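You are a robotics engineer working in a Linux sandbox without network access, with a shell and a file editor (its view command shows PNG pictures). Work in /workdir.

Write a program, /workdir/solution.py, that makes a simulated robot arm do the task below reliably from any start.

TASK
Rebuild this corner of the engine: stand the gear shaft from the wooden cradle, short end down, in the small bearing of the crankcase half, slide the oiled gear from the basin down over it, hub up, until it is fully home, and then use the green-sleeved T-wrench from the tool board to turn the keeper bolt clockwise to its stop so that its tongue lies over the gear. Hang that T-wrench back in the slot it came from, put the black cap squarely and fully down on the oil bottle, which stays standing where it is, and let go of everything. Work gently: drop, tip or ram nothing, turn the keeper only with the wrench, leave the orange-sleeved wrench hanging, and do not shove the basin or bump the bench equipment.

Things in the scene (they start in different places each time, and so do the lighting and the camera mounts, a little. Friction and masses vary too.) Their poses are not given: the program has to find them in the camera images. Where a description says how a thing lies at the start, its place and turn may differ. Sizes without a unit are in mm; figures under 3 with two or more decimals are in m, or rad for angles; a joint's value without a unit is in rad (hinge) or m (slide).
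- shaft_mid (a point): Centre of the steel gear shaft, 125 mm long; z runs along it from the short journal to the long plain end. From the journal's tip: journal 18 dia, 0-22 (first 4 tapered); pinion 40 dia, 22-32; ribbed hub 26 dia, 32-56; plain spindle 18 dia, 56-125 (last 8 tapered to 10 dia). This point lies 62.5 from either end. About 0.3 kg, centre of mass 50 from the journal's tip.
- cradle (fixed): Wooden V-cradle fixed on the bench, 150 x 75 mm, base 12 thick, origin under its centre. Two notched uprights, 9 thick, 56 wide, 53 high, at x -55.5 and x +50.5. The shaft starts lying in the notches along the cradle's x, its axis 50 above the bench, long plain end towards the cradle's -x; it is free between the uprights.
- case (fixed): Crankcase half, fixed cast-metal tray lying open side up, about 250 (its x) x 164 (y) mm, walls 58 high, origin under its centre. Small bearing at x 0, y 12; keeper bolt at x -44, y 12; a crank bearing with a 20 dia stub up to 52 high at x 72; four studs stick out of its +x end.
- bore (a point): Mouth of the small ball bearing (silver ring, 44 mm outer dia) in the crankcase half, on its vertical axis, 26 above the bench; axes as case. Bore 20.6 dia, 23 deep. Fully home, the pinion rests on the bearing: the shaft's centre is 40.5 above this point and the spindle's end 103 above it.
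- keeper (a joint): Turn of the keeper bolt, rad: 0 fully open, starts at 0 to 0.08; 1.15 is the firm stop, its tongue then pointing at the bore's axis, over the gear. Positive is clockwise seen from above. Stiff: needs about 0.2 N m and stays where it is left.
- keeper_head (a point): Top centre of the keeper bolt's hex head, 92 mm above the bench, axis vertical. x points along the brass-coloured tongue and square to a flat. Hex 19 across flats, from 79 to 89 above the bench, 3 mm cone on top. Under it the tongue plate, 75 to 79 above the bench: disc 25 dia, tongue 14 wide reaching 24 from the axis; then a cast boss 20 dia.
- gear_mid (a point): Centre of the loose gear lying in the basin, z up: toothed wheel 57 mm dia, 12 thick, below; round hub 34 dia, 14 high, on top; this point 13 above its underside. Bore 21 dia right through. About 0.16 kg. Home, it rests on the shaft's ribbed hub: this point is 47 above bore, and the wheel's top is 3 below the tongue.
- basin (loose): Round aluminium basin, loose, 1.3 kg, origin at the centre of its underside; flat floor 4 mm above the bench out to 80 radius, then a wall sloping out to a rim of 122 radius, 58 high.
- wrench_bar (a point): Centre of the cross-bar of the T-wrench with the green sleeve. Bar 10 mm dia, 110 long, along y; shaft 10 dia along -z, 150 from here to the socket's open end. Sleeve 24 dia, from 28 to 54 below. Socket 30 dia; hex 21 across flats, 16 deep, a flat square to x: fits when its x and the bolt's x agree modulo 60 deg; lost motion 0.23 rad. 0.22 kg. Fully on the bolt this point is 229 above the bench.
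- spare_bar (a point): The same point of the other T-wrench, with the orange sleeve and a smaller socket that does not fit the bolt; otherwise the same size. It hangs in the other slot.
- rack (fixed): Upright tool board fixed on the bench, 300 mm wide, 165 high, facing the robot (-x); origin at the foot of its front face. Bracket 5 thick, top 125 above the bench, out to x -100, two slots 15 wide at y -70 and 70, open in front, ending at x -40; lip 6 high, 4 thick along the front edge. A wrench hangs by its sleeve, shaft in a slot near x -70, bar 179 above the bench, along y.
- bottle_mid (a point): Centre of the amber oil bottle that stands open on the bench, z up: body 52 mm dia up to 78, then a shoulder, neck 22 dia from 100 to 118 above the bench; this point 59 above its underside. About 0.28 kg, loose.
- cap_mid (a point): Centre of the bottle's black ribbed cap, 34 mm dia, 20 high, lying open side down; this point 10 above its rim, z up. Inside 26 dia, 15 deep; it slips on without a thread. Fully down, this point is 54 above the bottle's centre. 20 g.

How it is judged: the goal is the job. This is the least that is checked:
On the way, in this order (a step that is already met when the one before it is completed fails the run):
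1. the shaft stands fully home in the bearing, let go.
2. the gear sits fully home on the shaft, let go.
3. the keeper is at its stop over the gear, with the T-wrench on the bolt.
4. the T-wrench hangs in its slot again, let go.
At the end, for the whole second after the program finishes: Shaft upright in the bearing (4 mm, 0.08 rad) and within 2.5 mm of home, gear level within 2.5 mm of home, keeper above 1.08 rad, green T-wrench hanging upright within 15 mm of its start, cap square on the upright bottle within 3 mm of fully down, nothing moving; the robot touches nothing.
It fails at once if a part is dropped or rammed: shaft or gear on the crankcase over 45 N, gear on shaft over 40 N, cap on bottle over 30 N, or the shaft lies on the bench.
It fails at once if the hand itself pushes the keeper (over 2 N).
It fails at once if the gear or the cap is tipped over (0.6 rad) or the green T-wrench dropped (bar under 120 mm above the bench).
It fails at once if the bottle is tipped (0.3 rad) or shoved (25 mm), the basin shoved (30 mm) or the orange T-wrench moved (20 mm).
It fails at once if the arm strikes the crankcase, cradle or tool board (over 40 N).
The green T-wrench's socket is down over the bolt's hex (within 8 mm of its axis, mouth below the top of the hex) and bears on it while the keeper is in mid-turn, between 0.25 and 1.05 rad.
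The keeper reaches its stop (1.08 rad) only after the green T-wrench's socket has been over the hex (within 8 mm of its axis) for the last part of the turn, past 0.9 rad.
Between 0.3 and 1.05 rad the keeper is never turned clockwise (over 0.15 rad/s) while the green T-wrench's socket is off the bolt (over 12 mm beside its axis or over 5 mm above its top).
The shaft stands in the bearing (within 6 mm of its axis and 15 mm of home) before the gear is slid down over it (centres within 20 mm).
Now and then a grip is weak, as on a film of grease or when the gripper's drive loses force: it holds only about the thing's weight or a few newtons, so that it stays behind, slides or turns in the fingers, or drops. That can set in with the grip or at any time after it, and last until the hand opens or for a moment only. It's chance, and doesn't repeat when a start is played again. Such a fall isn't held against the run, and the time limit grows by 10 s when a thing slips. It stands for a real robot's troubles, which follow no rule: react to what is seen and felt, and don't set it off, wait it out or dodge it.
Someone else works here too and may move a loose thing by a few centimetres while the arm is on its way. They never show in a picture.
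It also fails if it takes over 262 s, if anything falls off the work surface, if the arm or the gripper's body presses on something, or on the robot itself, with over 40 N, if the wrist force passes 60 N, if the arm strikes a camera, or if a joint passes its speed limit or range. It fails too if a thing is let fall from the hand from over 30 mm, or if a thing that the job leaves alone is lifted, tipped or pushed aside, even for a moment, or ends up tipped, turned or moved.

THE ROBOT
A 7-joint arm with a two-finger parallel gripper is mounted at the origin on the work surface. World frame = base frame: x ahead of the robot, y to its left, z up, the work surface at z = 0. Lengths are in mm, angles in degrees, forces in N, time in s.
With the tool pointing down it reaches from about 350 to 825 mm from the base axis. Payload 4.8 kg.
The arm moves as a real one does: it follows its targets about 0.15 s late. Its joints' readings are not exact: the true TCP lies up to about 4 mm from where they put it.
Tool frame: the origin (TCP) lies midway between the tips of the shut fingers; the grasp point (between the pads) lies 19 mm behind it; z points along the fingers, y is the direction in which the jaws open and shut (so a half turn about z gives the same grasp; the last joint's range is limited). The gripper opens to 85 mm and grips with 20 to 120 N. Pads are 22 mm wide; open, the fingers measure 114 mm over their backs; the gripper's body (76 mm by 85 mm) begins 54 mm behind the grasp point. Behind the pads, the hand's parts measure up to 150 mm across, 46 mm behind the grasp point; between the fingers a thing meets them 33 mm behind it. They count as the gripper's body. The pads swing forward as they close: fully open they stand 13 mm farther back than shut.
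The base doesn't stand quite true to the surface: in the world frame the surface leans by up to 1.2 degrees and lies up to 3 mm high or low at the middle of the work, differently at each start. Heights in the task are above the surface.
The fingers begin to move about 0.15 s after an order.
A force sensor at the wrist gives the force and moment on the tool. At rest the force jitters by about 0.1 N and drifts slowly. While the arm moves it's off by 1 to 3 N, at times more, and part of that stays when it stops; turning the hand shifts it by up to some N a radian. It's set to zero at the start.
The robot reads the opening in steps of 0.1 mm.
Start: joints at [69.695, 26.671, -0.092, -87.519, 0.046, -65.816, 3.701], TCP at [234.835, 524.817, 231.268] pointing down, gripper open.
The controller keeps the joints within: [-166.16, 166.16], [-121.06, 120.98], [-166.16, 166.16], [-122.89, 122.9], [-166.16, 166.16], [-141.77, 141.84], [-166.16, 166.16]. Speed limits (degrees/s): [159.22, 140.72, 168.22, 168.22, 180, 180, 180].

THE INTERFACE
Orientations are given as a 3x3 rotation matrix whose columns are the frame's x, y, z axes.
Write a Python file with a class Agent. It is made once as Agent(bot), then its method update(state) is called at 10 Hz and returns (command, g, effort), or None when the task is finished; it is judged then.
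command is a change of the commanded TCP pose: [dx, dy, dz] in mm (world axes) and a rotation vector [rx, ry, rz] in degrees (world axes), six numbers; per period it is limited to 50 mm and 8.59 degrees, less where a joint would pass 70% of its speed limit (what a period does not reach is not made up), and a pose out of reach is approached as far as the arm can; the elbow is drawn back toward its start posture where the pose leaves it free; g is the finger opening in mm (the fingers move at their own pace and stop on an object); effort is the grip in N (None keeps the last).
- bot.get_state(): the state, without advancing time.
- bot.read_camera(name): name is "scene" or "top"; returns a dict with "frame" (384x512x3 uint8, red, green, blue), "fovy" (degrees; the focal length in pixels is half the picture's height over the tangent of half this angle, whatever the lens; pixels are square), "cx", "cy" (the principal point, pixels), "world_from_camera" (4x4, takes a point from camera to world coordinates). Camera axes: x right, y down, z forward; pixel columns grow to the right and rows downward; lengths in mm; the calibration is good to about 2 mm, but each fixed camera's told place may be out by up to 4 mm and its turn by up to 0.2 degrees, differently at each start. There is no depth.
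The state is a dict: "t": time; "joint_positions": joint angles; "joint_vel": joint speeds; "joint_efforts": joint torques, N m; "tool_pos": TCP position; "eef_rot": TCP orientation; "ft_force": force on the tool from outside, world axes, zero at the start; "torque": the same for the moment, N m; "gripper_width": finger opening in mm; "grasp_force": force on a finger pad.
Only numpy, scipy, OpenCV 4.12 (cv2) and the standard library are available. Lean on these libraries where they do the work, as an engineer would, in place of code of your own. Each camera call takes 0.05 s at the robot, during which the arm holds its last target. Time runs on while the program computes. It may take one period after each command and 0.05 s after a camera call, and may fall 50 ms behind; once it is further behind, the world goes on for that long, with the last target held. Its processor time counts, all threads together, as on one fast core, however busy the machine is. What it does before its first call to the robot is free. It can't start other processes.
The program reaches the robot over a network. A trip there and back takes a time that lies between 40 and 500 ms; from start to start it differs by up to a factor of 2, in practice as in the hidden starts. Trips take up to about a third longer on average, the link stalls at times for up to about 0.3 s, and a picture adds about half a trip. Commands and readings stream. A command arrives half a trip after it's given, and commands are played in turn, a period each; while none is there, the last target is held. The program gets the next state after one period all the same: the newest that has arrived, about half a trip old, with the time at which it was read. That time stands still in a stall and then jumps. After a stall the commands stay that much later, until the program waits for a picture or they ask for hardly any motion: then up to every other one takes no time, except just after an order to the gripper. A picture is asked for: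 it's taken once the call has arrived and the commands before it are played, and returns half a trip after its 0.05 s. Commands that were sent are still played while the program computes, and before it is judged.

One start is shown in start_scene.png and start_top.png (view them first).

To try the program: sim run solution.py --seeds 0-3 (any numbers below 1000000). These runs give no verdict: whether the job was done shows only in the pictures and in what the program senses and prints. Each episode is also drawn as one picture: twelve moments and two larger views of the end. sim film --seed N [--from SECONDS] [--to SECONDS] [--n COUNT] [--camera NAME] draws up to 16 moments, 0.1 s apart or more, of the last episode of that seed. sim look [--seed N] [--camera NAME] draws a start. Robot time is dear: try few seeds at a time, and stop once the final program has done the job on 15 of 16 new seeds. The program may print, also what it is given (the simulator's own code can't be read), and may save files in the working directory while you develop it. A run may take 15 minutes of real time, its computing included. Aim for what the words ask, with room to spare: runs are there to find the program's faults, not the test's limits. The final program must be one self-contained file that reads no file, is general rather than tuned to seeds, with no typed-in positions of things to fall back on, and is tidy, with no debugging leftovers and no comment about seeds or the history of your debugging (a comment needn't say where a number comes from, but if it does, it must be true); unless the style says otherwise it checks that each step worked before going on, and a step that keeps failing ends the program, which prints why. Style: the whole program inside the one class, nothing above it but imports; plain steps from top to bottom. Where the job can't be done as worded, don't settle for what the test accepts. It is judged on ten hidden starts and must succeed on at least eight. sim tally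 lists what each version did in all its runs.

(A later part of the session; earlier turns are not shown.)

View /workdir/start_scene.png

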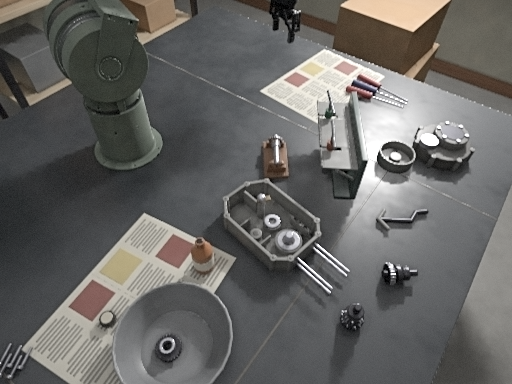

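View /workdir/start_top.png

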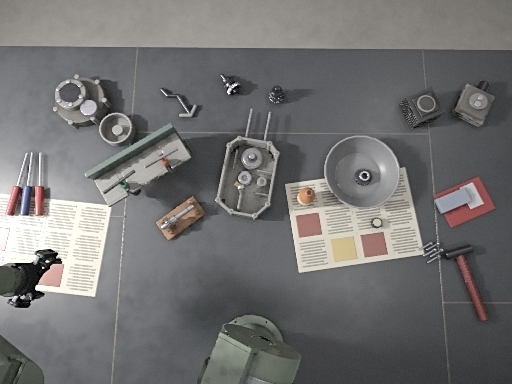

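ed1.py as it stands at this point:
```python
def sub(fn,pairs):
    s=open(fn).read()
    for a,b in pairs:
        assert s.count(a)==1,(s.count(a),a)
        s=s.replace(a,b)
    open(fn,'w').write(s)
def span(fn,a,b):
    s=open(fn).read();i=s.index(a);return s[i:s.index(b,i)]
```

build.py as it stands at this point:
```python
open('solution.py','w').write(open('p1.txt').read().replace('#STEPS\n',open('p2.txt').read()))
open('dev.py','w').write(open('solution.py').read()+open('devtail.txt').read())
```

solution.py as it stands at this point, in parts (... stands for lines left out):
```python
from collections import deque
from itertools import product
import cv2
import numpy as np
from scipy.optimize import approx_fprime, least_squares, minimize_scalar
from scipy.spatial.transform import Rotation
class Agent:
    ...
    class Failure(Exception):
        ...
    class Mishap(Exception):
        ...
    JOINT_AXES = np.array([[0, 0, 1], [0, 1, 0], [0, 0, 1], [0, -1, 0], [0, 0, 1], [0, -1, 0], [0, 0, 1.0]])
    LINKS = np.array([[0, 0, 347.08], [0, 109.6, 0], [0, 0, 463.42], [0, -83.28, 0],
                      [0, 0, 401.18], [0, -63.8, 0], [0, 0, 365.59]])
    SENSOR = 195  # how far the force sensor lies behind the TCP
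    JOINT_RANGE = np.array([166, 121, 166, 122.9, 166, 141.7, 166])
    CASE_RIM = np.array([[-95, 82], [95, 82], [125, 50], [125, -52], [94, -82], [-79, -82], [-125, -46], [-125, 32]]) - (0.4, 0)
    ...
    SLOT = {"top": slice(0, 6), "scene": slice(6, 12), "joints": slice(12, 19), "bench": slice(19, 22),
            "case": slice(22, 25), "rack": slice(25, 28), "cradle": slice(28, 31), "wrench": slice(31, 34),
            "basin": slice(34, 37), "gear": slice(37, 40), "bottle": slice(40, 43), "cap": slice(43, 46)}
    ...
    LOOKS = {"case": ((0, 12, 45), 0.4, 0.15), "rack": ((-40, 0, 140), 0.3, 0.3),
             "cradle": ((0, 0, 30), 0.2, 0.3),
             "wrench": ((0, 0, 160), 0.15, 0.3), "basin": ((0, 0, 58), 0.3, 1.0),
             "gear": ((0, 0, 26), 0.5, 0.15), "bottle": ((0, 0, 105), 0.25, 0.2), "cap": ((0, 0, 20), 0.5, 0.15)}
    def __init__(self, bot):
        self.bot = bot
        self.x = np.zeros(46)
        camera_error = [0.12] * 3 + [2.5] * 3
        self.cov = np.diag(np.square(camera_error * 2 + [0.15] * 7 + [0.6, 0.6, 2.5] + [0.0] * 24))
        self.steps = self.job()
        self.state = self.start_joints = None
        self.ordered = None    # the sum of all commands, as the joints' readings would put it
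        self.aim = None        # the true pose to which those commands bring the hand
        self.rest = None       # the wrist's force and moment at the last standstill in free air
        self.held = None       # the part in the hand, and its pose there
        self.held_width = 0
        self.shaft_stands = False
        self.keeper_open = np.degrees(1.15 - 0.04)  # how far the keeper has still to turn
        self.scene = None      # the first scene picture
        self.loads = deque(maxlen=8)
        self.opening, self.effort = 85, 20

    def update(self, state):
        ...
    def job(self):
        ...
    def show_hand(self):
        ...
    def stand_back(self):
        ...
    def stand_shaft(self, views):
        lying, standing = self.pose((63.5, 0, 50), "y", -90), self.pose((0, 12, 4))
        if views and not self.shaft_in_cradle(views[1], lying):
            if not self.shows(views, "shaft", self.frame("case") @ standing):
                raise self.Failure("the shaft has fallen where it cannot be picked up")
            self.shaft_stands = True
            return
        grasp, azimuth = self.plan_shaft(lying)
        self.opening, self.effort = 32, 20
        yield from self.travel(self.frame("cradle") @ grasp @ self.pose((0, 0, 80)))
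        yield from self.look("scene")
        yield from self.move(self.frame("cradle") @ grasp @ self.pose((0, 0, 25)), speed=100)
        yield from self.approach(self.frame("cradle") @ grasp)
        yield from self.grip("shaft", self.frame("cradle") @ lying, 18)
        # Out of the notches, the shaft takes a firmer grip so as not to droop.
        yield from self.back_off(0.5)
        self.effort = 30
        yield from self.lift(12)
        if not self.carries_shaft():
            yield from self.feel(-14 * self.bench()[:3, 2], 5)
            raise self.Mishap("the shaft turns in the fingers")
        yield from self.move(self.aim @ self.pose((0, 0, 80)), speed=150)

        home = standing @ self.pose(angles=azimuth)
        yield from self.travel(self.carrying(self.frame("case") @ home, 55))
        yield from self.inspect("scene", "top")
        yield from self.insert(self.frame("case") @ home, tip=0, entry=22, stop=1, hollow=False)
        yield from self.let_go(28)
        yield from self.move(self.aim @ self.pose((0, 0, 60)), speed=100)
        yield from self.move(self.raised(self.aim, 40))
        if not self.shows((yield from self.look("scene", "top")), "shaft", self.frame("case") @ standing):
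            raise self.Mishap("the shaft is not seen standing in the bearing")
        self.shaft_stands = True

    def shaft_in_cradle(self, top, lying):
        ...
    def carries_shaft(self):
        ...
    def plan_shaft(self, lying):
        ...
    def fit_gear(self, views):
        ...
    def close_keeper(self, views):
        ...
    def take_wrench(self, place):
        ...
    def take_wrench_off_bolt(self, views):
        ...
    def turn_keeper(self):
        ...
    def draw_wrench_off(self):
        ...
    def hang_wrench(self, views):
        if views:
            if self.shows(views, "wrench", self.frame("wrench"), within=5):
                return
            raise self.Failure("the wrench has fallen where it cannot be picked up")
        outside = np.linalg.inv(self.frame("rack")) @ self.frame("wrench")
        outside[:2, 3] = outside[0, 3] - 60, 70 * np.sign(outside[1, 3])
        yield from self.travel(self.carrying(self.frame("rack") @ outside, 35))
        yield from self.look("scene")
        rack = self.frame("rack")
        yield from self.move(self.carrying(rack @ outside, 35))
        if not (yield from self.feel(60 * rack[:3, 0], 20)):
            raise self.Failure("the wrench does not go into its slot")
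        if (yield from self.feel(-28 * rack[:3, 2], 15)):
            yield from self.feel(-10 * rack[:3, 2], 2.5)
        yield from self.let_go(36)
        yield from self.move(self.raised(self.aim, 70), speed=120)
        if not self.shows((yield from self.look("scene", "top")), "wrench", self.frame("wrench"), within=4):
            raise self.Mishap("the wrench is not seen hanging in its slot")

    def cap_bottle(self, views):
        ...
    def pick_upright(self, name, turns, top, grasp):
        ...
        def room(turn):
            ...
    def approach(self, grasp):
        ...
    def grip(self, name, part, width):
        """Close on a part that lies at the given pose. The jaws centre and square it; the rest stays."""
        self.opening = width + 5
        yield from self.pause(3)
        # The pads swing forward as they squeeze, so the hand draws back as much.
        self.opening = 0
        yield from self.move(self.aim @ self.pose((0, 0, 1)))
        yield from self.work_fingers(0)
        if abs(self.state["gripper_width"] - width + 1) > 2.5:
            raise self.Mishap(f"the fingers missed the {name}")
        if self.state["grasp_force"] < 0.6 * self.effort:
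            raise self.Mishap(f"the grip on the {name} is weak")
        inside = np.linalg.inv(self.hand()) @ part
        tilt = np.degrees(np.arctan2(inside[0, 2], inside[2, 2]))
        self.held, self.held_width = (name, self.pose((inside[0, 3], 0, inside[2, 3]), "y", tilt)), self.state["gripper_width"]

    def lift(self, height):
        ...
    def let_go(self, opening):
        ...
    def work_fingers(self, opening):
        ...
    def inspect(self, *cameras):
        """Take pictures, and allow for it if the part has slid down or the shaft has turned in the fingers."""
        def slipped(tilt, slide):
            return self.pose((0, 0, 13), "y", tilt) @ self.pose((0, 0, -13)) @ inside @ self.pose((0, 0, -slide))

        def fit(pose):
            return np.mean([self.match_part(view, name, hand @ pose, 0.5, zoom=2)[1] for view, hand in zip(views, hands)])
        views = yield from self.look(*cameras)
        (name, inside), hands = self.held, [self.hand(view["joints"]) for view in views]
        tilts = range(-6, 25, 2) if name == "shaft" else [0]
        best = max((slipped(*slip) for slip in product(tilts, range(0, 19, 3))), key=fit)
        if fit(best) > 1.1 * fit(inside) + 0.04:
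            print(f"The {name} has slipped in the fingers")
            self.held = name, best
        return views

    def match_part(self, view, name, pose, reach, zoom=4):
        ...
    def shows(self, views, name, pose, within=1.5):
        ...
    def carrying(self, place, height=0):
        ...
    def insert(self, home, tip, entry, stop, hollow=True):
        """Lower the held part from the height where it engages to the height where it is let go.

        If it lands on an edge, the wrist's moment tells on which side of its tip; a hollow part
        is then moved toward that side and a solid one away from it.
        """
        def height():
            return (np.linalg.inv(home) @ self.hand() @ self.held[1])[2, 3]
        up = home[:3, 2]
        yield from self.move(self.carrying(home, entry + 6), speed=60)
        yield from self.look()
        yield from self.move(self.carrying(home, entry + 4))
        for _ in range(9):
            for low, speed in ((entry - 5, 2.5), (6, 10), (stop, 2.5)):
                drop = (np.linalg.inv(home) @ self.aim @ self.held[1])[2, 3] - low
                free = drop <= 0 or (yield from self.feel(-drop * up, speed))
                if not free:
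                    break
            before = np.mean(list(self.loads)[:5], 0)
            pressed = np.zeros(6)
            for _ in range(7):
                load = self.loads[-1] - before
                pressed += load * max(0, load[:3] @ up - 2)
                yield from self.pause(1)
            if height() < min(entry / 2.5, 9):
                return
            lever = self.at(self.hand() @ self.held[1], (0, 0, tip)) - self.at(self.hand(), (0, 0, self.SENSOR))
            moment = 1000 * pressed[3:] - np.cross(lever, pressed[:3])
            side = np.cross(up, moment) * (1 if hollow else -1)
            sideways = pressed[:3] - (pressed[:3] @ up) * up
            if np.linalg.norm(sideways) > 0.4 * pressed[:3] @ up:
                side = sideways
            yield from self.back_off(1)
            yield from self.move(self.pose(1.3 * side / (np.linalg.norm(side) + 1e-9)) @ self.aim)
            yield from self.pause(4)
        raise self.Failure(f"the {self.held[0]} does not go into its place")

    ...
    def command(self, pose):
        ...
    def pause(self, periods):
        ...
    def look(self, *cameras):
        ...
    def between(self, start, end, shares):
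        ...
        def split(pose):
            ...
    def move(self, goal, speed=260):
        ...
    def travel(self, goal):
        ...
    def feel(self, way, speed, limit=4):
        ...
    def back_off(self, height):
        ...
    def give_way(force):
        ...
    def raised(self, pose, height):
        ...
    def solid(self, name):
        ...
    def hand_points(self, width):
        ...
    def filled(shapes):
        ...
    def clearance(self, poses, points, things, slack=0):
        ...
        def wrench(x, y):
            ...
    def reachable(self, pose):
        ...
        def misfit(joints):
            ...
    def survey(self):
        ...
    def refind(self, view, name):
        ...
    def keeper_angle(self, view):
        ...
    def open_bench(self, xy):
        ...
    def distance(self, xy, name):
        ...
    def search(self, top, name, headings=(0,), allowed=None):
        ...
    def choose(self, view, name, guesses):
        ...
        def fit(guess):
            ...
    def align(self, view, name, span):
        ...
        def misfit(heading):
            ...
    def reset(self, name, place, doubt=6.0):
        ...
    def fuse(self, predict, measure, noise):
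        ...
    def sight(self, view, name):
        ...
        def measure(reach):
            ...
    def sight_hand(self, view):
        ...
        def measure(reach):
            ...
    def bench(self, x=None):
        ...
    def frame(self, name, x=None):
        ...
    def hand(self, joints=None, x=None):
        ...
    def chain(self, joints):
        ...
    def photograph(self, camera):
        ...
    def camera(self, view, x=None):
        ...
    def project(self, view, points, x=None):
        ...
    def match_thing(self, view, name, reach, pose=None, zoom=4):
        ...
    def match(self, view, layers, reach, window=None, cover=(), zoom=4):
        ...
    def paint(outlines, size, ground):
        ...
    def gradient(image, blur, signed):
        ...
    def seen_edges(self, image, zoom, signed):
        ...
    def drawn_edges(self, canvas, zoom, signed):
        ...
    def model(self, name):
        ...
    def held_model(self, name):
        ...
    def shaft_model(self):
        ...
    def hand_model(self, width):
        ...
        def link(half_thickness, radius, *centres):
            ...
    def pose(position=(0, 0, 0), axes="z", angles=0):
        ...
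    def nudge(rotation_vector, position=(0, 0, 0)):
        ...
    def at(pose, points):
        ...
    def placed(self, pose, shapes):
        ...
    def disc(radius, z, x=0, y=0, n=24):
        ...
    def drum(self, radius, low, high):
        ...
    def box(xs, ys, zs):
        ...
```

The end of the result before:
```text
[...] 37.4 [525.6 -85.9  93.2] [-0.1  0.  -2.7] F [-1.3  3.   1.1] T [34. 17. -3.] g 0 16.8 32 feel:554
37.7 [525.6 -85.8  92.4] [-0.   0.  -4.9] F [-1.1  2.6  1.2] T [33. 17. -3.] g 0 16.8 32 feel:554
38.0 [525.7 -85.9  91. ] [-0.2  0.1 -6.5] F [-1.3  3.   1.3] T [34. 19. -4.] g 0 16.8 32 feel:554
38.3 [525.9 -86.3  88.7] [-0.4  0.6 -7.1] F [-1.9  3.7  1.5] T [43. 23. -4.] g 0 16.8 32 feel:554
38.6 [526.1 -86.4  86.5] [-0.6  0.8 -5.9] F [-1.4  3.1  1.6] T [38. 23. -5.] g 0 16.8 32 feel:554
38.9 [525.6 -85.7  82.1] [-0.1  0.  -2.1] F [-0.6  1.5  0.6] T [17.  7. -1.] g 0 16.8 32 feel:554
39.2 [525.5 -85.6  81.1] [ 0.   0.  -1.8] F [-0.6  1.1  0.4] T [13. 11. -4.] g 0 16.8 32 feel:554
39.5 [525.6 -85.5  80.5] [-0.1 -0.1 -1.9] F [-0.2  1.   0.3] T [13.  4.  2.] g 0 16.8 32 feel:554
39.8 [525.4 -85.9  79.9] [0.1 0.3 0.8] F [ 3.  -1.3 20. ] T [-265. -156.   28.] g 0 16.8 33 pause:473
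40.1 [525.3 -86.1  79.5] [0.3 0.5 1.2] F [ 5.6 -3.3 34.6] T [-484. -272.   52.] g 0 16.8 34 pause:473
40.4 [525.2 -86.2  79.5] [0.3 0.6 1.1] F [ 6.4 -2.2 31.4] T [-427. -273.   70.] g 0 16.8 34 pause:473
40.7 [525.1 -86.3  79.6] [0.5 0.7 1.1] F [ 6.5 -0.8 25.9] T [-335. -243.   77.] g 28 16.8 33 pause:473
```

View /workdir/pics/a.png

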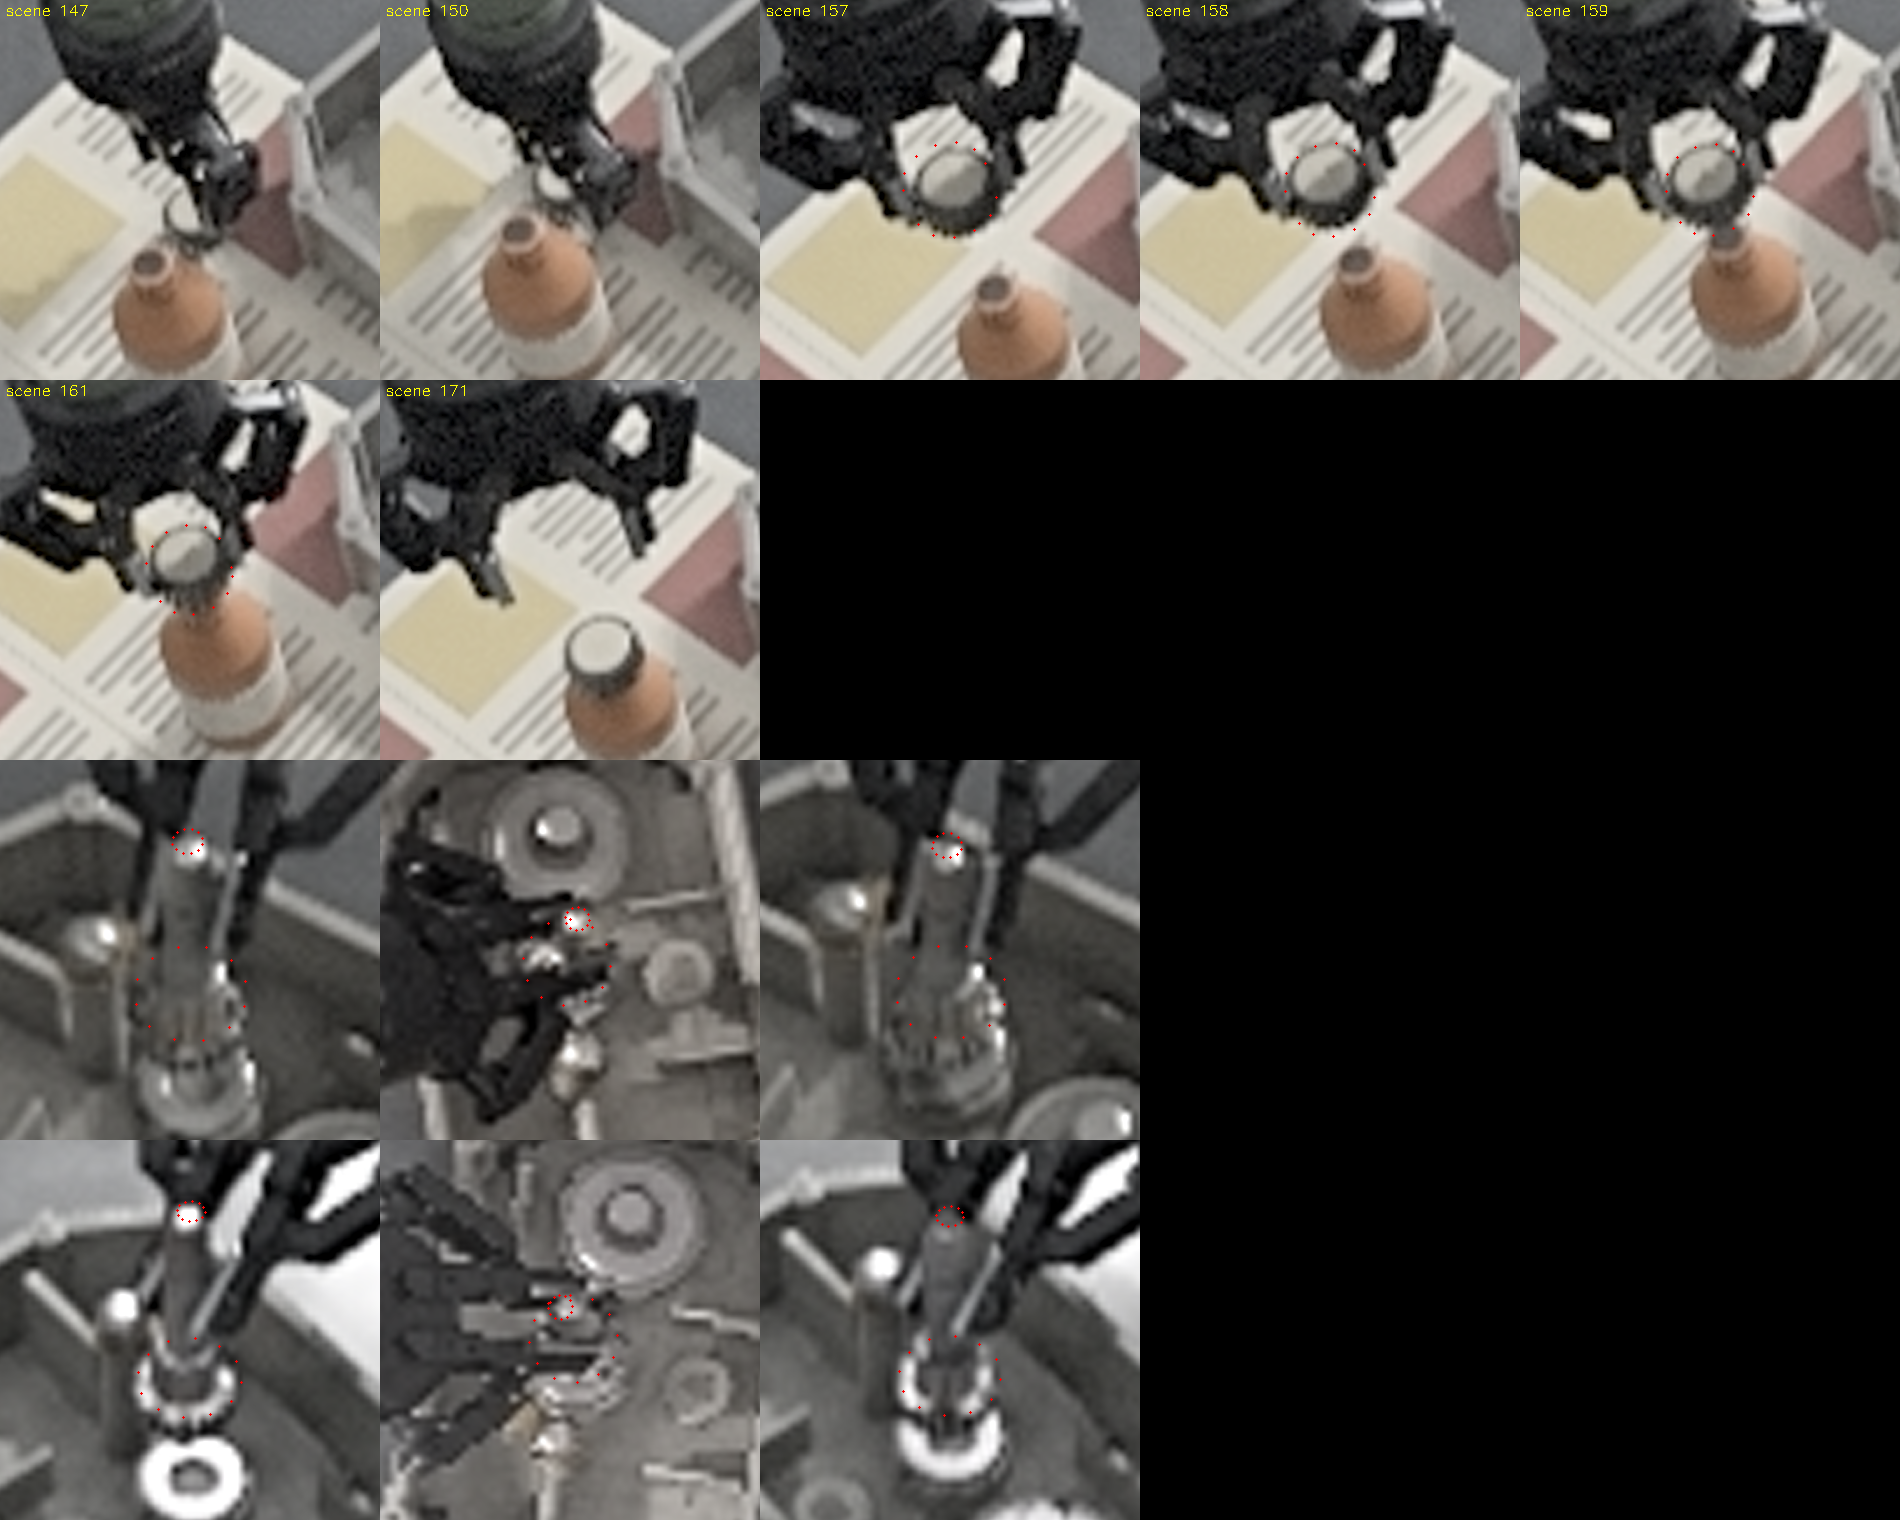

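```bash
cd /workdir && cat > ed6.py <<'E'
from ed1 import *
sub('p1.txt',[("        self.held_width = 0\n","        self.held_width = 0\n        self.slid = 0          # how far it seems to have slid down in the fingers\n")])
f='p2.txt'
sub(f,[
("self.effort = 30","self.effort = 26"),
('''        yield from self.insert(self.frame("case") @ home, tip=0, entry=22, stop=1,''','''        # A little droop remains, which puts the journal's tip farther from the hand.
        yield from self.insert(self.frame("case") @ home @ self.pose((1, 0, 0)), tip=0, entry=22, stop=3,'''),
("(entry - 5, 2.5), (6, 10), (stop, 2.5)","(entry - 5, 2), (7, 10), (stop - self.slid, 2)"),
("self.feel(-10 * rack[:3, 2], 2.5)","self.feel(-(10 + self.slid) * rack[:3, 2], 2.5)"),
('''        best = max((slipped(*slip) for slip in product(tilts, range(0, 19, 3))), key=fit)
        if fit(best) > 1.1 * fit(inside) + 0.04:
            print(f"The {name} has slipped in the fingers")
            self.held = name, best
''','''        tilt, slide = max(product(tilts, range(0, 19, 3)), key=lambda slip: fit(slipped(*slip)))
        if fit(slipped(tilt, slide)) > 1.1 * fit(inside) + 0.04:
            print(f"The {name} seems to have slipped in the fingers")
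            self.held, self.slid = (name, slipped(tilt, slide)), self.slid + slide
'''),
('''        self.held, self.held_width = (name, self.pose((inside[0, 3], 0, inside[2, 3]), "y", tilt)), self.state["gripper_width"]
''','''        self.held = name, self.pose((inside[0, 3], 0, inside[2, 3]), "y", tilt)
        self.held_width, self.slid = self.state["gripper_width"], 0
'''),
('''        """Lower the held part from the height where it engages to the height where it is let go.

        If it lands on an edge, the wrist's moment tells on which side of its tip; a hollow part
''','''        """Lower the held part from the height where it engages until it is seated or at the height
        where it is let go, which is just above its seat, so that the stiff arm does not press it.

        If it lands on an edge, the wrist's moment tells on which side of its tip; a hollow part
'''),
])
E
python3 ed6.py; python3 build.py; python3 -m pyflakes solution.py 2>/dev/null; sed -n 1,480p solution.py
```

```text
from collections import deque
from itertools import product

import cv2
import numpy as np
from scipy.optimize import approx_fprime, least_squares, minimize_scalar
from scipy.spatial.transform import Rotation


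class Agent:
    """Rebuilds the engine corner. Lengths are in mm, angles in degrees, poses are 4x4 matrices.

    The arm is far too stiff to find its way by pushing, so it is guided by sight: painted models
    of the things and of the hand are matched to the pictures, and one Kalman filter estimates the
    errors of both cameras, of the joint readings and of the bench along with the things' places.
    Each step is a generator that yields one command per period.
    """

    class Failure(Exception):
        """The job cannot go on; the text says why."""

    class Mishap(Exception):
        """A step went wrong, but is worth another try."""

    JOINT_AXES = np.array([[0, 0, 1], [0, 1, 0], [0, 0, 1], [0, -1, 0], [0, 0, 1], [0, -1, 0], [0, 0, 1.0]])
    LINKS = np.array([[0, 0, 347.08], [0, 109.6, 0], [0, 0, 463.42], [0, -83.28, 0],
                      [0, 0, 401.18], [0, -63.8, 0], [0, 0, 365.59]])
    SENSOR = 195  # how far the force sensor lies behind the TCP
    JOINT_RANGE = np.array([166, 121, 166, 122.9, 166, 141.7, 166])
    CASE_RIM = np.array([[-95, 82], [95, 82], [125, 50], [125, -52], [94, -82], [-79, -82], [-125, -46], [-125, 32]]) - (0.4, 0)

    # Where each unknown sits in the filter's state; a thing has x, y and heading on the bench.
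    SLOT = {"top": slice(0, 6), "scene": slice(6, 12), "joints": slice(12, 19), "bench": slice(19, 22),
            "case": slice(22, 25), "rack": slice(25, 28), "cradle": slice(28, 31), "wrench": slice(31, 34),
            "basin": slice(34, 37), "gear": slice(37, 40), "bottle": slice(40, 43), "cap": slice(43, 46)}
    # Per thing: landmark, least match score that counts as seen, error of a sighting in pixels.
    LOOKS = {"case": ((0, 12, 45), 0.4, 0.15), "rack": ((-40, 0, 140), 0.3, 0.3),
             "cradle": ((0, 0, 30), 0.2, 0.3),
             "wrench": ((0, 0, 160), 0.15, 0.3), "basin": ((0, 0, 58), 0.3, 1.0),
             "gear": ((0, 0, 26), 0.5, 0.15), "bottle": ((0, 0, 105), 0.25, 0.2), "cap": ((0, 0, 20), 0.5, 0.15)}

    def __init__(self, bot):
        self.bot = bot
        self.x = np.zeros(46)
        camera_error = [0.12] * 3 + [2.5] * 3
        self.cov = np.diag(np.square(camera_error * 2 + [0.15] * 7 + [0.6, 0.6, 2.5] + [0.0] * 24))
        self.steps = self.job()
        self.state = self.start_joints = None
        self.ordered = None    # the sum of all commands, as the joints' readings would put it
        self.aim = None        # the true pose to which those commands bring the hand
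        self.rest = None       # the wrist's force and moment at the last standstill in free air
        self.held = None       # the part in the hand, and its pose there
        self.held_width = 0
        self.slid = 0          # how far it seems to have slid down in the fingers
        self.shaft_stands = False
        self.keeper_open = np.degrees(1.15 - 0.04)  # how far the keeper has still to turn
        self.scene = None      # the first scene picture
        self.loads = deque(maxlen=8)
        self.opening, self.effort = 85, 20

    def update(self, state):
        self.state = state
        self.loads.append(np.r_[state["ft_force"], state["torque"]])
        try:
            command = next(self.steps)
        except StopIteration:
            return None
        except self.Failure as why:
            print(f"Stopped at {state['t']:.0f} s: {why}")
            return None
        self.ordered[:3, :3] = self.nudge(command[3:])[:3, :3] @ self.ordered[:3, :3]
        self.ordered[:3, 3] += command[:3]
        return command, self.opening, self.effort

    # ------------------------------------------------------------------ the job

    def job(self):
        self.start_joints = self.state["joint_positions"]
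        self.ordered = self.chain(self.start_joints)[-1]
        self.survey()
        self.aim = self.hand()
        yield from self.show_hand()
        for step in (self.stand_shaft, self.fit_gear, self.close_keeper, self.hang_wrench, self.cap_bottle):
            views = None
            for _ in range(4):
                try:
                    yield from step(views)
                    break
                except self.Mishap as why:
                    print(f"At {self.state['t']:.0f} s: {why}")
                    views = yield from self.stand_back()
            else:
                raise self.Failure(f"{step.__name__.replace('_', ' ')} keeps going wrong")
        print(f"Job done at {self.state['t']:.0f} s")

    def show_hand(self):
        """Lean the hand where both cameras see it broadside, to tie them to the arm."""
        self.opening = 40
        yield from self.travel(self.pose((390, 290, 215), "ZY", (120, 30)))
        yield from self.look("scene", "top")

    def stand_back(self):
        """After a mishap: open the hand, withdraw to the start pose and take a fresh look at the bench.

        The pictures go to the step's next try, which first finds out where its part has got to.
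        """
        self.held = None
        yield from self.look()
        yield from self.let_go(max(self.opening, self.state["gripper_width"] + 10, 32))
        yield from self.move(self.aim @ self.pose((0, 0, 70)), speed=100)
        yield from self.travel(self.hand(self.start_joints))
        return (yield from self.look("scene", "top"))

    def stand_shaft(self, views):
        lying, standing = self.pose((63.5, 0, 50), "y", -90), self.pose((0, 12, 4))
        if views and not self.shaft_in_cradle(views[1], lying):
            if not self.shows(views, "shaft", self.frame("case") @ standing):
                raise self.Failure("the shaft has fallen where it cannot be picked up")
            self.shaft_stands = True
            return
        grasp, azimuth = self.plan_shaft(lying)
        self.opening, self.effort = 32, 20
        yield from self.travel(self.frame("cradle") @ grasp @ self.pose((0, 0, 80)))
        yield from self.look("scene")
        yield from self.move(self.frame("cradle") @ grasp @ self.pose((0, 0, 25)), speed=100)
        yield from self.approach(self.frame("cradle") @ grasp)
        yield from self.grip("shaft", self.frame("cradle") @ lying, 18)
        # Out of the notches, the shaft takes a firmer grip so as not to droop.
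        yield from self.back_off(0.5)
        self.effort = 26
        yield from self.lift(12)
        if not self.carries_shaft():
            yield from self.feel(-14 * self.bench()[:3, 2], 5)
            raise self.Mishap("the shaft turns in the fingers")
        yield from self.move(self.aim @ self.pose((0, 0, 80)), speed=150)

        home = standing @ self.pose(angles=azimuth)
        yield from self.travel(self.carrying(self.frame("case") @ home, 55))
        yield from self.inspect("scene", "top")
        # A little droop remains, which puts the journal's tip farther from the hand.
        yield from self.insert(self.frame("case") @ home @ self.pose((1, 0, 0)), tip=0, entry=22, stop=3, hollow=False)
        yield from self.let_go(28)
        yield from self.move(self.aim @ self.pose((0, 0, 60)), speed=100)
        yield from self.move(self.raised(self.aim, 40))
        if not self.shows((yield from self.look("scene", "top")), "shaft", self.frame("case") @ standing):
            raise self.Mishap("the shaft is not seen standing in the bearing")
        self.shaft_stands = True

    def shaft_in_cradle(self, top, lying):
        shapes = self.placed(self.frame("cradle") @ lying, self.shaft_model())
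        shift, score = self.match(top, [("amber", True, shapes), ("grey", False, shapes)], 3)
        return score > 0.25 and np.linalg.norm(shift) < 2

    def carries_shaft(self):
        """Whether the wrist feels the moment of the shaft's whole weight."""
        lever = self.at(self.hand() @ self.held[1], (0, 0, 50)) - self.at(self.hand(), (0, 0, self.SENSOR))
        moment = np.cross(lever / 1000, (0, 0, -0.3 * 9.81))
        return (self.state["torque"] - self.rest[3:]) @ moment > 0.55 * moment @ moment

    def plan_shaft(self, lying):
        """The grasp on the lying shaft, and the side of the case from which the hand then stands it up.

        The hand leans along the shaft, so that it still points downward after the quarter turn,
        and rolls about the shaft as far as it must to keep clear of the tool board.
        """
        cradle, shaft = self.frame("cradle"), self.filled(self.shaft_model())
        options = []
        for lean in (45, 38, 31, 24):
            held = np.linalg.inv(self.pose((-17, 0, 50), "y", -lean) @ self.pose((0, 0, -13))) @ lying
            for roll in range(-50, 11, 10):
                grasp = lying @ self.pose(angles=-roll) @ np.linalg.inv(held)
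                hand = cradle @ grasp
                lifted = self.raised(hand, 15)
                path = [hand @ self.pose((0, 0, back)) for back in (0, 30, 80)] + [lifted, self.raised(hand @ self.pose((0, 0, 80)), 50)]
                room = min(self.clearance(path, self.hand_points(32), ["rack", "wrench", "case"]),
                           self.clearance([lifted @ self.pose((0, 0, back)) @ held for back in (40, 80)], shaft, ["rack", "wrench"]),
                           self.clearance([hand], self.hand_points(32), ["cradle"]) + 8)
                options.append((min(room, 18) - abs(roll) / 25 - abs(lean - 40) / 10, grasp, held))
        for _, grasp, held in sorted(options, key=lambda option: -option[0]):
            if self.reachable(cradle @ grasp):
                for azimuth in (105, 115, 95, 125, 85):
                    if self.reachable(self.frame("case") @ self.pose((0, 12, 4), "z", azimuth) @ np.linalg.inv(held)):
                        return grasp, azimuth
        raise self.Failure("the shaft cannot be reached")

    def fit_gear(self, views):
        # The jaws lie across the case, away from the keeper.
        home = self.pose((0.4, 12, 60), "z", -20)
        if views:
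            if self.shows(views, "gear", self.frame("case") @ home):
                return
            self.search(views[1], "gear", allowed=lambda xy: self.open_bench(xy) | (self.distance(xy, "basin") < 80))
        yield from self.pick_upright("gear", [self.x[self.SLOT["case"]][2] - 20], top=26, grasp=15)
        yield from self.travel(self.carrying(self.frame("case") @ home, 85))
        yield from self.inspect("scene")
        yield from self.insert(self.frame("case") @ home, tip=0, entry=69, stop=2.5)
        yield from self.let_go(44)
        yield from self.move(self.raised(self.aim, 80), speed=120)
        if not self.shows((yield from self.look("scene")), "gear", self.frame("case") @ home):
            raise self.Mishap("the gear is not seen home on the shaft")

    def close_keeper(self, views):
        if views and not self.shows(views, "wrench", self.frame("wrench"), within=4):
            yield from self.take_wrench_off_bolt(views)
        else:
            yield from self.take_wrench(self.frame("wrench"))
            yield from self.lift(35)
            yield from self.move(self.pose(-60 * self.frame("rack")[:3, 0]) @ self.aim, speed=80)
        tries = 0
        while self.keeper_open > 3:
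            tries += 1
            if tries > 3:
                raise self.Failure("the keeper does not come to its stop")
            # One flat of the socket lies along the bar, and one of the bolt across the tongue.
            flat = self.keeper_open - 90
            home = self.pose((-44, 12, 50), "z", flat + 60 * round((30 - flat - self.x[self.SLOT["case"]][2]) / 60))
            yield from self.travel(self.carrying(self.frame("case") @ home, 45))
            yield from self.inspect("scene")
            yield from self.insert(self.frame("case") @ home @ self.pose((0, -0.7, 0)), tip=29, entry=11, stop=-7)
            yield from self.turn_keeper()
            yield from self.draw_wrench_off()

    def take_wrench(self, place):
        self.opening, self.effort = 36, 20
        yield from self.travel(place @ self.pose((0, 0, 205)))
        yield from self.look("scene")
        yield from self.approach(place @ self.pose((0, 0, 157)))
        yield from self.grip("wrench", place, 10)

    def take_wrench_off_bolt(self, views):
        """Take hold again of a wrench that was left standing on the bolt."""
        places = [self.frame("case") @ self.pose((-44, 12, 50), "z", turn) for turn in range(-120, 60, 4)]
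        place = max(places, key=lambda place: self.match_part(views[1], "wrench", place, 1.5)[1])
        if not self.shows(views, "wrench", place, within=3):
            raise self.Failure("the wrench has fallen where it cannot be picked up")
        yield from self.take_wrench(place)
        yield from self.draw_wrench_off()

    def turn_keeper(self):
        """Turn clockwise until the torque rises above what the bolt's friction takes: that is the stop.

        The socket cams over the hex a few degrees later, and sooner if it rides up, so the turn is
        slow and the socket is kept down.
        """
        first = self.hand()
        axis = first @ self.held[1]
        start, give = np.linalg.inv(axis) @ self.aim, np.array([0, 0, first[2, 3] - self.aim[2, 3]])
        sent, running, stopped = 0, [], False
        while sent < self.keeper_open + 30 and not stopped:
            turned = -Rotation.from_matrix((self.hand() @ np.linalg.inv(first))[:3, :3]).as_rotvec(degrees=True)[2]
            force, torque = self.loads[-1][:3] - self.rest[:3], np.mean(list(self.loads)[-2:], 0)[5] - self.rest[5]
            if torque > 0.7:
                raise self.Failure("the keeper jams")
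            if torque > 0.09:
                running.append(torque)
            friction = np.median(running[-45:-5]) if len(running) > 12 else 0.22
            stopped = turned > self.keeper_open + 4.5 and torque > friction + 0.05
            sent = min(sent + 0.6, max(sent, turned + 5.5))
            rise = self.hand()[2, 3] - first[2, 3] - 0.3
            give += self.give_way(force * (0.5, 0.5, 0.25)) - (0, 0, 0.06 * max(0, rise) * (force[2] < 4))
            yield self.command(self.pose(give) @ axis @ self.pose(angles=-min(sent, turned + 2) if stopped else -sent) @ start)
        yield from self.pause(5)
        if stopped:
            self.keeper_open = 0

    def draw_wrench_off(self):
        """Take the socket off the bolt and see where the keeper has got to.

        The socket is wedged on the hex. Unwinding it only while it slides off leaves the keeper
        where it is. That takes a firmer grip, which swings the pads forward, so the hand rises first.
        """
        yield from self.move(self.raised(self.aim, 2))
        self.effort = 45
        yield from self.pause(4)
        axis = self.hand() @ self.held[1]
        yield from self.move(axis @ self.pose((0, 0, 12), "z", 8) @ np.linalg.inv(axis) @ self.aim, speed=8)
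        yield from self.move(self.raised(self.aim, 45), speed=60)
        view, = yield from self.inspect("scene")
        seen = self.keeper_angle(view)
        if seen is not None:
            self.keeper_open = seen

    def hang_wrench(self, views):
        if views:
            if self.shows(views, "wrench", self.frame("wrench"), within=5):
                return
            raise self.Failure("the wrench has fallen where it cannot be picked up")
        outside = np.linalg.inv(self.frame("rack")) @ self.frame("wrench")
        outside[:2, 3] = outside[0, 3] - 60, 70 * np.sign(outside[1, 3])
        yield from self.travel(self.carrying(self.frame("rack") @ outside, 35))
        yield from self.look("scene")
        rack = self.frame("rack")
        yield from self.move(self.carrying(rack @ outside, 35))
        if not (yield from self.feel(60 * rack[:3, 0], 20)):
            raise self.Failure("the wrench does not go into its slot")
        if (yield from self.feel(-28 * rack[:3, 2], 15)):
            yield from self.feel(-(10 + self.slid) * rack[:3, 2], 2.5)
        yield from self.let_go(36)
        yield from self.move(self.raised(self.aim, 70), speed=120)
        if not self.shows((yield from self.look("scene", "top")), "wrench", self.frame("wrench"), within=4):
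            raise self.Mishap("the wrench is not seen hanging in its slot")

    def cap_bottle(self, views):
        if views:
            if self.shows(views, "cap", self.frame("bottle") @ self.pose((0, 0, 103))):
                return
            self.refind(views[1], "bottle")
            self.search(views[1], "cap", allowed=lambda xy: self.open_bench(xy) | (self.distance(xy, "basin") < 65))
        # The scene camera sees between the fingers best when the jaws lie across its view.
        toward_camera = self.camera(self.scene)[:2, 3] - self.frame("cap")[:2, 3]
        facing = np.degrees(np.arctan2(toward_camera[1], toward_camera[0]))
        turns = sorted(facing + np.arange(-80, 91, 10), key=lambda turn: abs(turn - facing))
        yield from self.pick_upright("cap", turns, top=20, grasp=5)
        home = self.pose((0, 0, 103), "z", facing)
        sightings = 0
        for height in (90, 65, 45):
            yield from self.travel(self.carrying(self.frame("bottle") @ home, height))
            view, = yield from self.inspect("scene")
            sightings += self.refind(view, "bottle")
        if not sightings:
            raise self.Failure("the bottle is not to be seen")
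        yield from self.insert(self.frame("bottle") @ home, tip=0, entry=15, stop=1.5)
        yield from self.let_go(50)
        yield from self.move(self.raised(self.aim, 70), speed=120)
        if not self.shows((yield from self.look("scene")), "cap", self.frame("bottle") @ home):
            raise self.Mishap("the cap is not seen down on the bottle")

    # ------------------------------------------------------------------ taking and placing

    def pick_upright(self, name, turns, top, grasp):
        """Take the gear or the cap from above, at the first of the headings that leaves room for the hand."""
        def room(turn):
            hand = self.frame(name) @ self.pose((0, 0, grasp), "z", turn)
            return min(18, self.clearance([hand], self.hand_points(50), ["bottle", "case"] + ["basin"] * (name == "cap")))
        self.opening, self.effort = 50, 20
        view = self.photograph("top")
        for thing in (name, "basin", "bottle"):
            self.refind(view, thing)
        for height in (140, top + 18):
            for _ in range(3):
                before, turn = self.frame(name), max(turns, key=room)
                yield from self.travel(before @ self.pose((0, 0, height), "z", turn))
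                view, = yield from self.look("scene")
                for thing in (name, "basin", "bottle")[:3 if height == 140 else 1]:
                    self.refind(view, thing)
                if self.distance(before[:2, 3], name) < 4:
                    break
        yield from self.move(self.frame(name) @ self.pose((0, 0, top + 8), "z", turn), speed=60)
        yield from self.approach(self.frame(name) @ self.pose((0, 0, grasp), "z", turn))
        yield from self.grip(name, self.frame(name) @ self.pose(angles=turn), 34)
        yield from self.lift(20)

    def approach(self, grasp):
        """Bring the open fingers around a part."""
        if not (yield from self.feel(grasp[:3, 3] - self.aim[:3, 3], 12)):
            raise self.Mishap("the open fingers met something")
        yield from self.look()

    def grip(self, name, part, width):
        """Close on a part that lies at the given pose. The jaws centre and square it; the rest stays."""
        self.opening = width + 5
        yield from self.pause(3)
        # The pads swing forward as they squeeze, so the hand draws back as much.
        self.opening = 0
        yield from self.move(self.aim @ self.pose((0, 0, 1)))
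        yield from self.work_fingers(0)
        if abs(self.state["gripper_width"] - width + 1) > 2.5:
            raise self.Mishap(f"the fingers missed the {name}")
        if self.state["grasp_force"] < 0.6 * self.effort:
            raise self.Mishap(f"the grip on the {name} is weak")
        inside = np.linalg.inv(self.hand()) @ part
        tilt = np.degrees(np.arctan2(inside[0, 2], inside[2, 2]))
        self.held = name, self.pose((inside[0, 3], 0, inside[2, 3]), "y", tilt)
        self.held_width, self.slid = self.state["gripper_width"], 0

    def lift(self, height):
        """Raise the part, and wait to see that it has come along."""
        yield from self.move(self.raised(self.aim, height), speed=60)
        yield from self.pause(6)
        yield self.command(self.aim)

    def let_go(self, opening):
        self.held = None
        yield from self.work_fingers(opening)

    def work_fingers(self, opening):
        """Give the fingers an order and wait until they have stopped."""
        self.opening = opening
        yield from self.pause(3)
        for _ in range(6):
            before = self.state["gripper_width"]
            self.photograph("scene")
            if abs(self.state["gripper_width"] - before) < 0.3:
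                break
            yield from self.pause(1)

    def inspect(self, *cameras):
        """Take pictures, and allow for it if the part has slid down or the shaft has turned in the fingers."""
        def slipped(tilt, slide):
            return self.pose((0, 0, 13), "y", tilt) @ self.pose((0, 0, -13)) @ inside @ self.pose((0, 0, -slide))

        def fit(pose):
            return np.mean([self.match_part(view, name, hand @ pose, 0.5, zoom=2)[1] for view, hand in zip(views, hands)])
        views = yield from self.look(*cameras)
        (name, inside), hands = self.held, [self.hand(view["joints"]) for view in views]
        tilts = range(-6, 25, 2) if name == "shaft" else [0]
        tilt, slide = max(product(tilts, range(0, 19, 3)), key=lambda slip: fit(slipped(*slip)))
        if fit(slipped(tilt, slide)) > 1.1 * fit(inside) + 0.04:
            print(f"The {name} seems to have slipped in the fingers")
            self.held, self.slid = (name, slipped(tilt, slide)), self.slid + slide
        return views

    def match_part(self, view, name, pose, reach, zoom=4):
        layers = [(channel, signed, self.placed(pose, shapes)) for channel, signed, shapes in self.held_model(name)]
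        return self.match(view, layers, reach, zoom=zoom)

    def shows(self, views, name, pose, within=1.5):
        """Whether any of the pictures shows the part within so many pixels of this pose."""
        fits = [self.match_part(view, name, pose, within + 2) for view in views]
        least = {"shaft": 0.3, "gear": 0.4, "wrench": 0.15, "cap": 0.5}[name]
        return any(score > least and np.linalg.norm(shift) < within for shift, score in fits)

    def carrying(self, place, height=0):
        """The hand's pose that puts the held part this high above a place."""
        return place @ self.pose((0, 0, height)) @ np.linalg.inv(self.held[1])

    def insert(self, home, tip, entry, stop, hollow=True):
        """Lower the held part from the height where it engages until it is seated or at the height
        where it is let go, which is just above its seat, so that the stiff arm does not press it.

        If it lands on an edge, the wrist's moment tells on which side of its tip; a hollow part
        is then moved toward that side and a solid one away from it.
        """
        def height():
            return (np.linalg.inv(home) @ self.hand() @ self.held[1])[2, 3]
        up = home[:3, 2]
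        yield from self.move(self.carrying(home, entry + 6), speed=60)
        yield from self.look()
        yield from self.move(self.carrying(home, entry + 4))
        for _ in range(9):
            for low, speed in ((entry - 5, 2), (7, 10), (stop - self.slid, 2)):
                drop = (np.linalg.inv(home) @ self.aim @ self.held[1])[2, 3] - low
                free = drop <= 0 or (yield from self.feel(-drop * up, speed))
                if not free:
                    break
            before = np.mean(list(self.loads)[:5], 0)
            pressed = np.zeros(6)
            for _ in range(7):
                load = self.loads[-1] - before
                pressed += load * max(0, load[:3] @ up - 2)
                yield from self.pause(1)
            if height() < min(entry / 2.5, 9):
                return
            lever = self.at(self.hand() @ self.held[1], (0, 0, tip)) - self.at(self.hand(), (0, 0, self.SENSOR))
            moment = 1000 * pressed[3:] - np.cross(lever, pressed[:3])
            side = np.cross(up, moment) * (1 if hollow else -1)
            sideways = pressed[:3] - (pressed[:3] @ up) * up
            if np.linalg.norm(sideways) > 0.4 * pressed[:3] @ up:
                side = sideways
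            yield from self.back_off(1)
            yield from self.move(self.pose(1.3 * side / (np.linalg.norm(side) + 1e-9)) @ self.aim)
            yield from self.pause(4)
        raise self.Failure(f"the {self.held[0]} does not go into its place")

    # ------------------------------------------------------------------ moving

    def command(self, pose):
        if self.held and abs(self.state["gripper_width"] - self.held_width) > 4:
            raise self.Mishap(f"the fingers lost their hold on the {self.held[0]}")
        turn = Rotation.from_matrix(pose[:3, :3] @ self.aim[:3, :3].T).as_rotvec(degrees=True)
        shift = pose[:3, 3] - self.aim[:3, 3]
        self.aim = pose
        return np.r_[shift, turn]

    def pause(self, periods):
        for _ in range(periods):
            yield np.zeros(6)

    def look(self, *cameras):
        """Come to rest and take pictures, which also waits for all commands to be played."""
```

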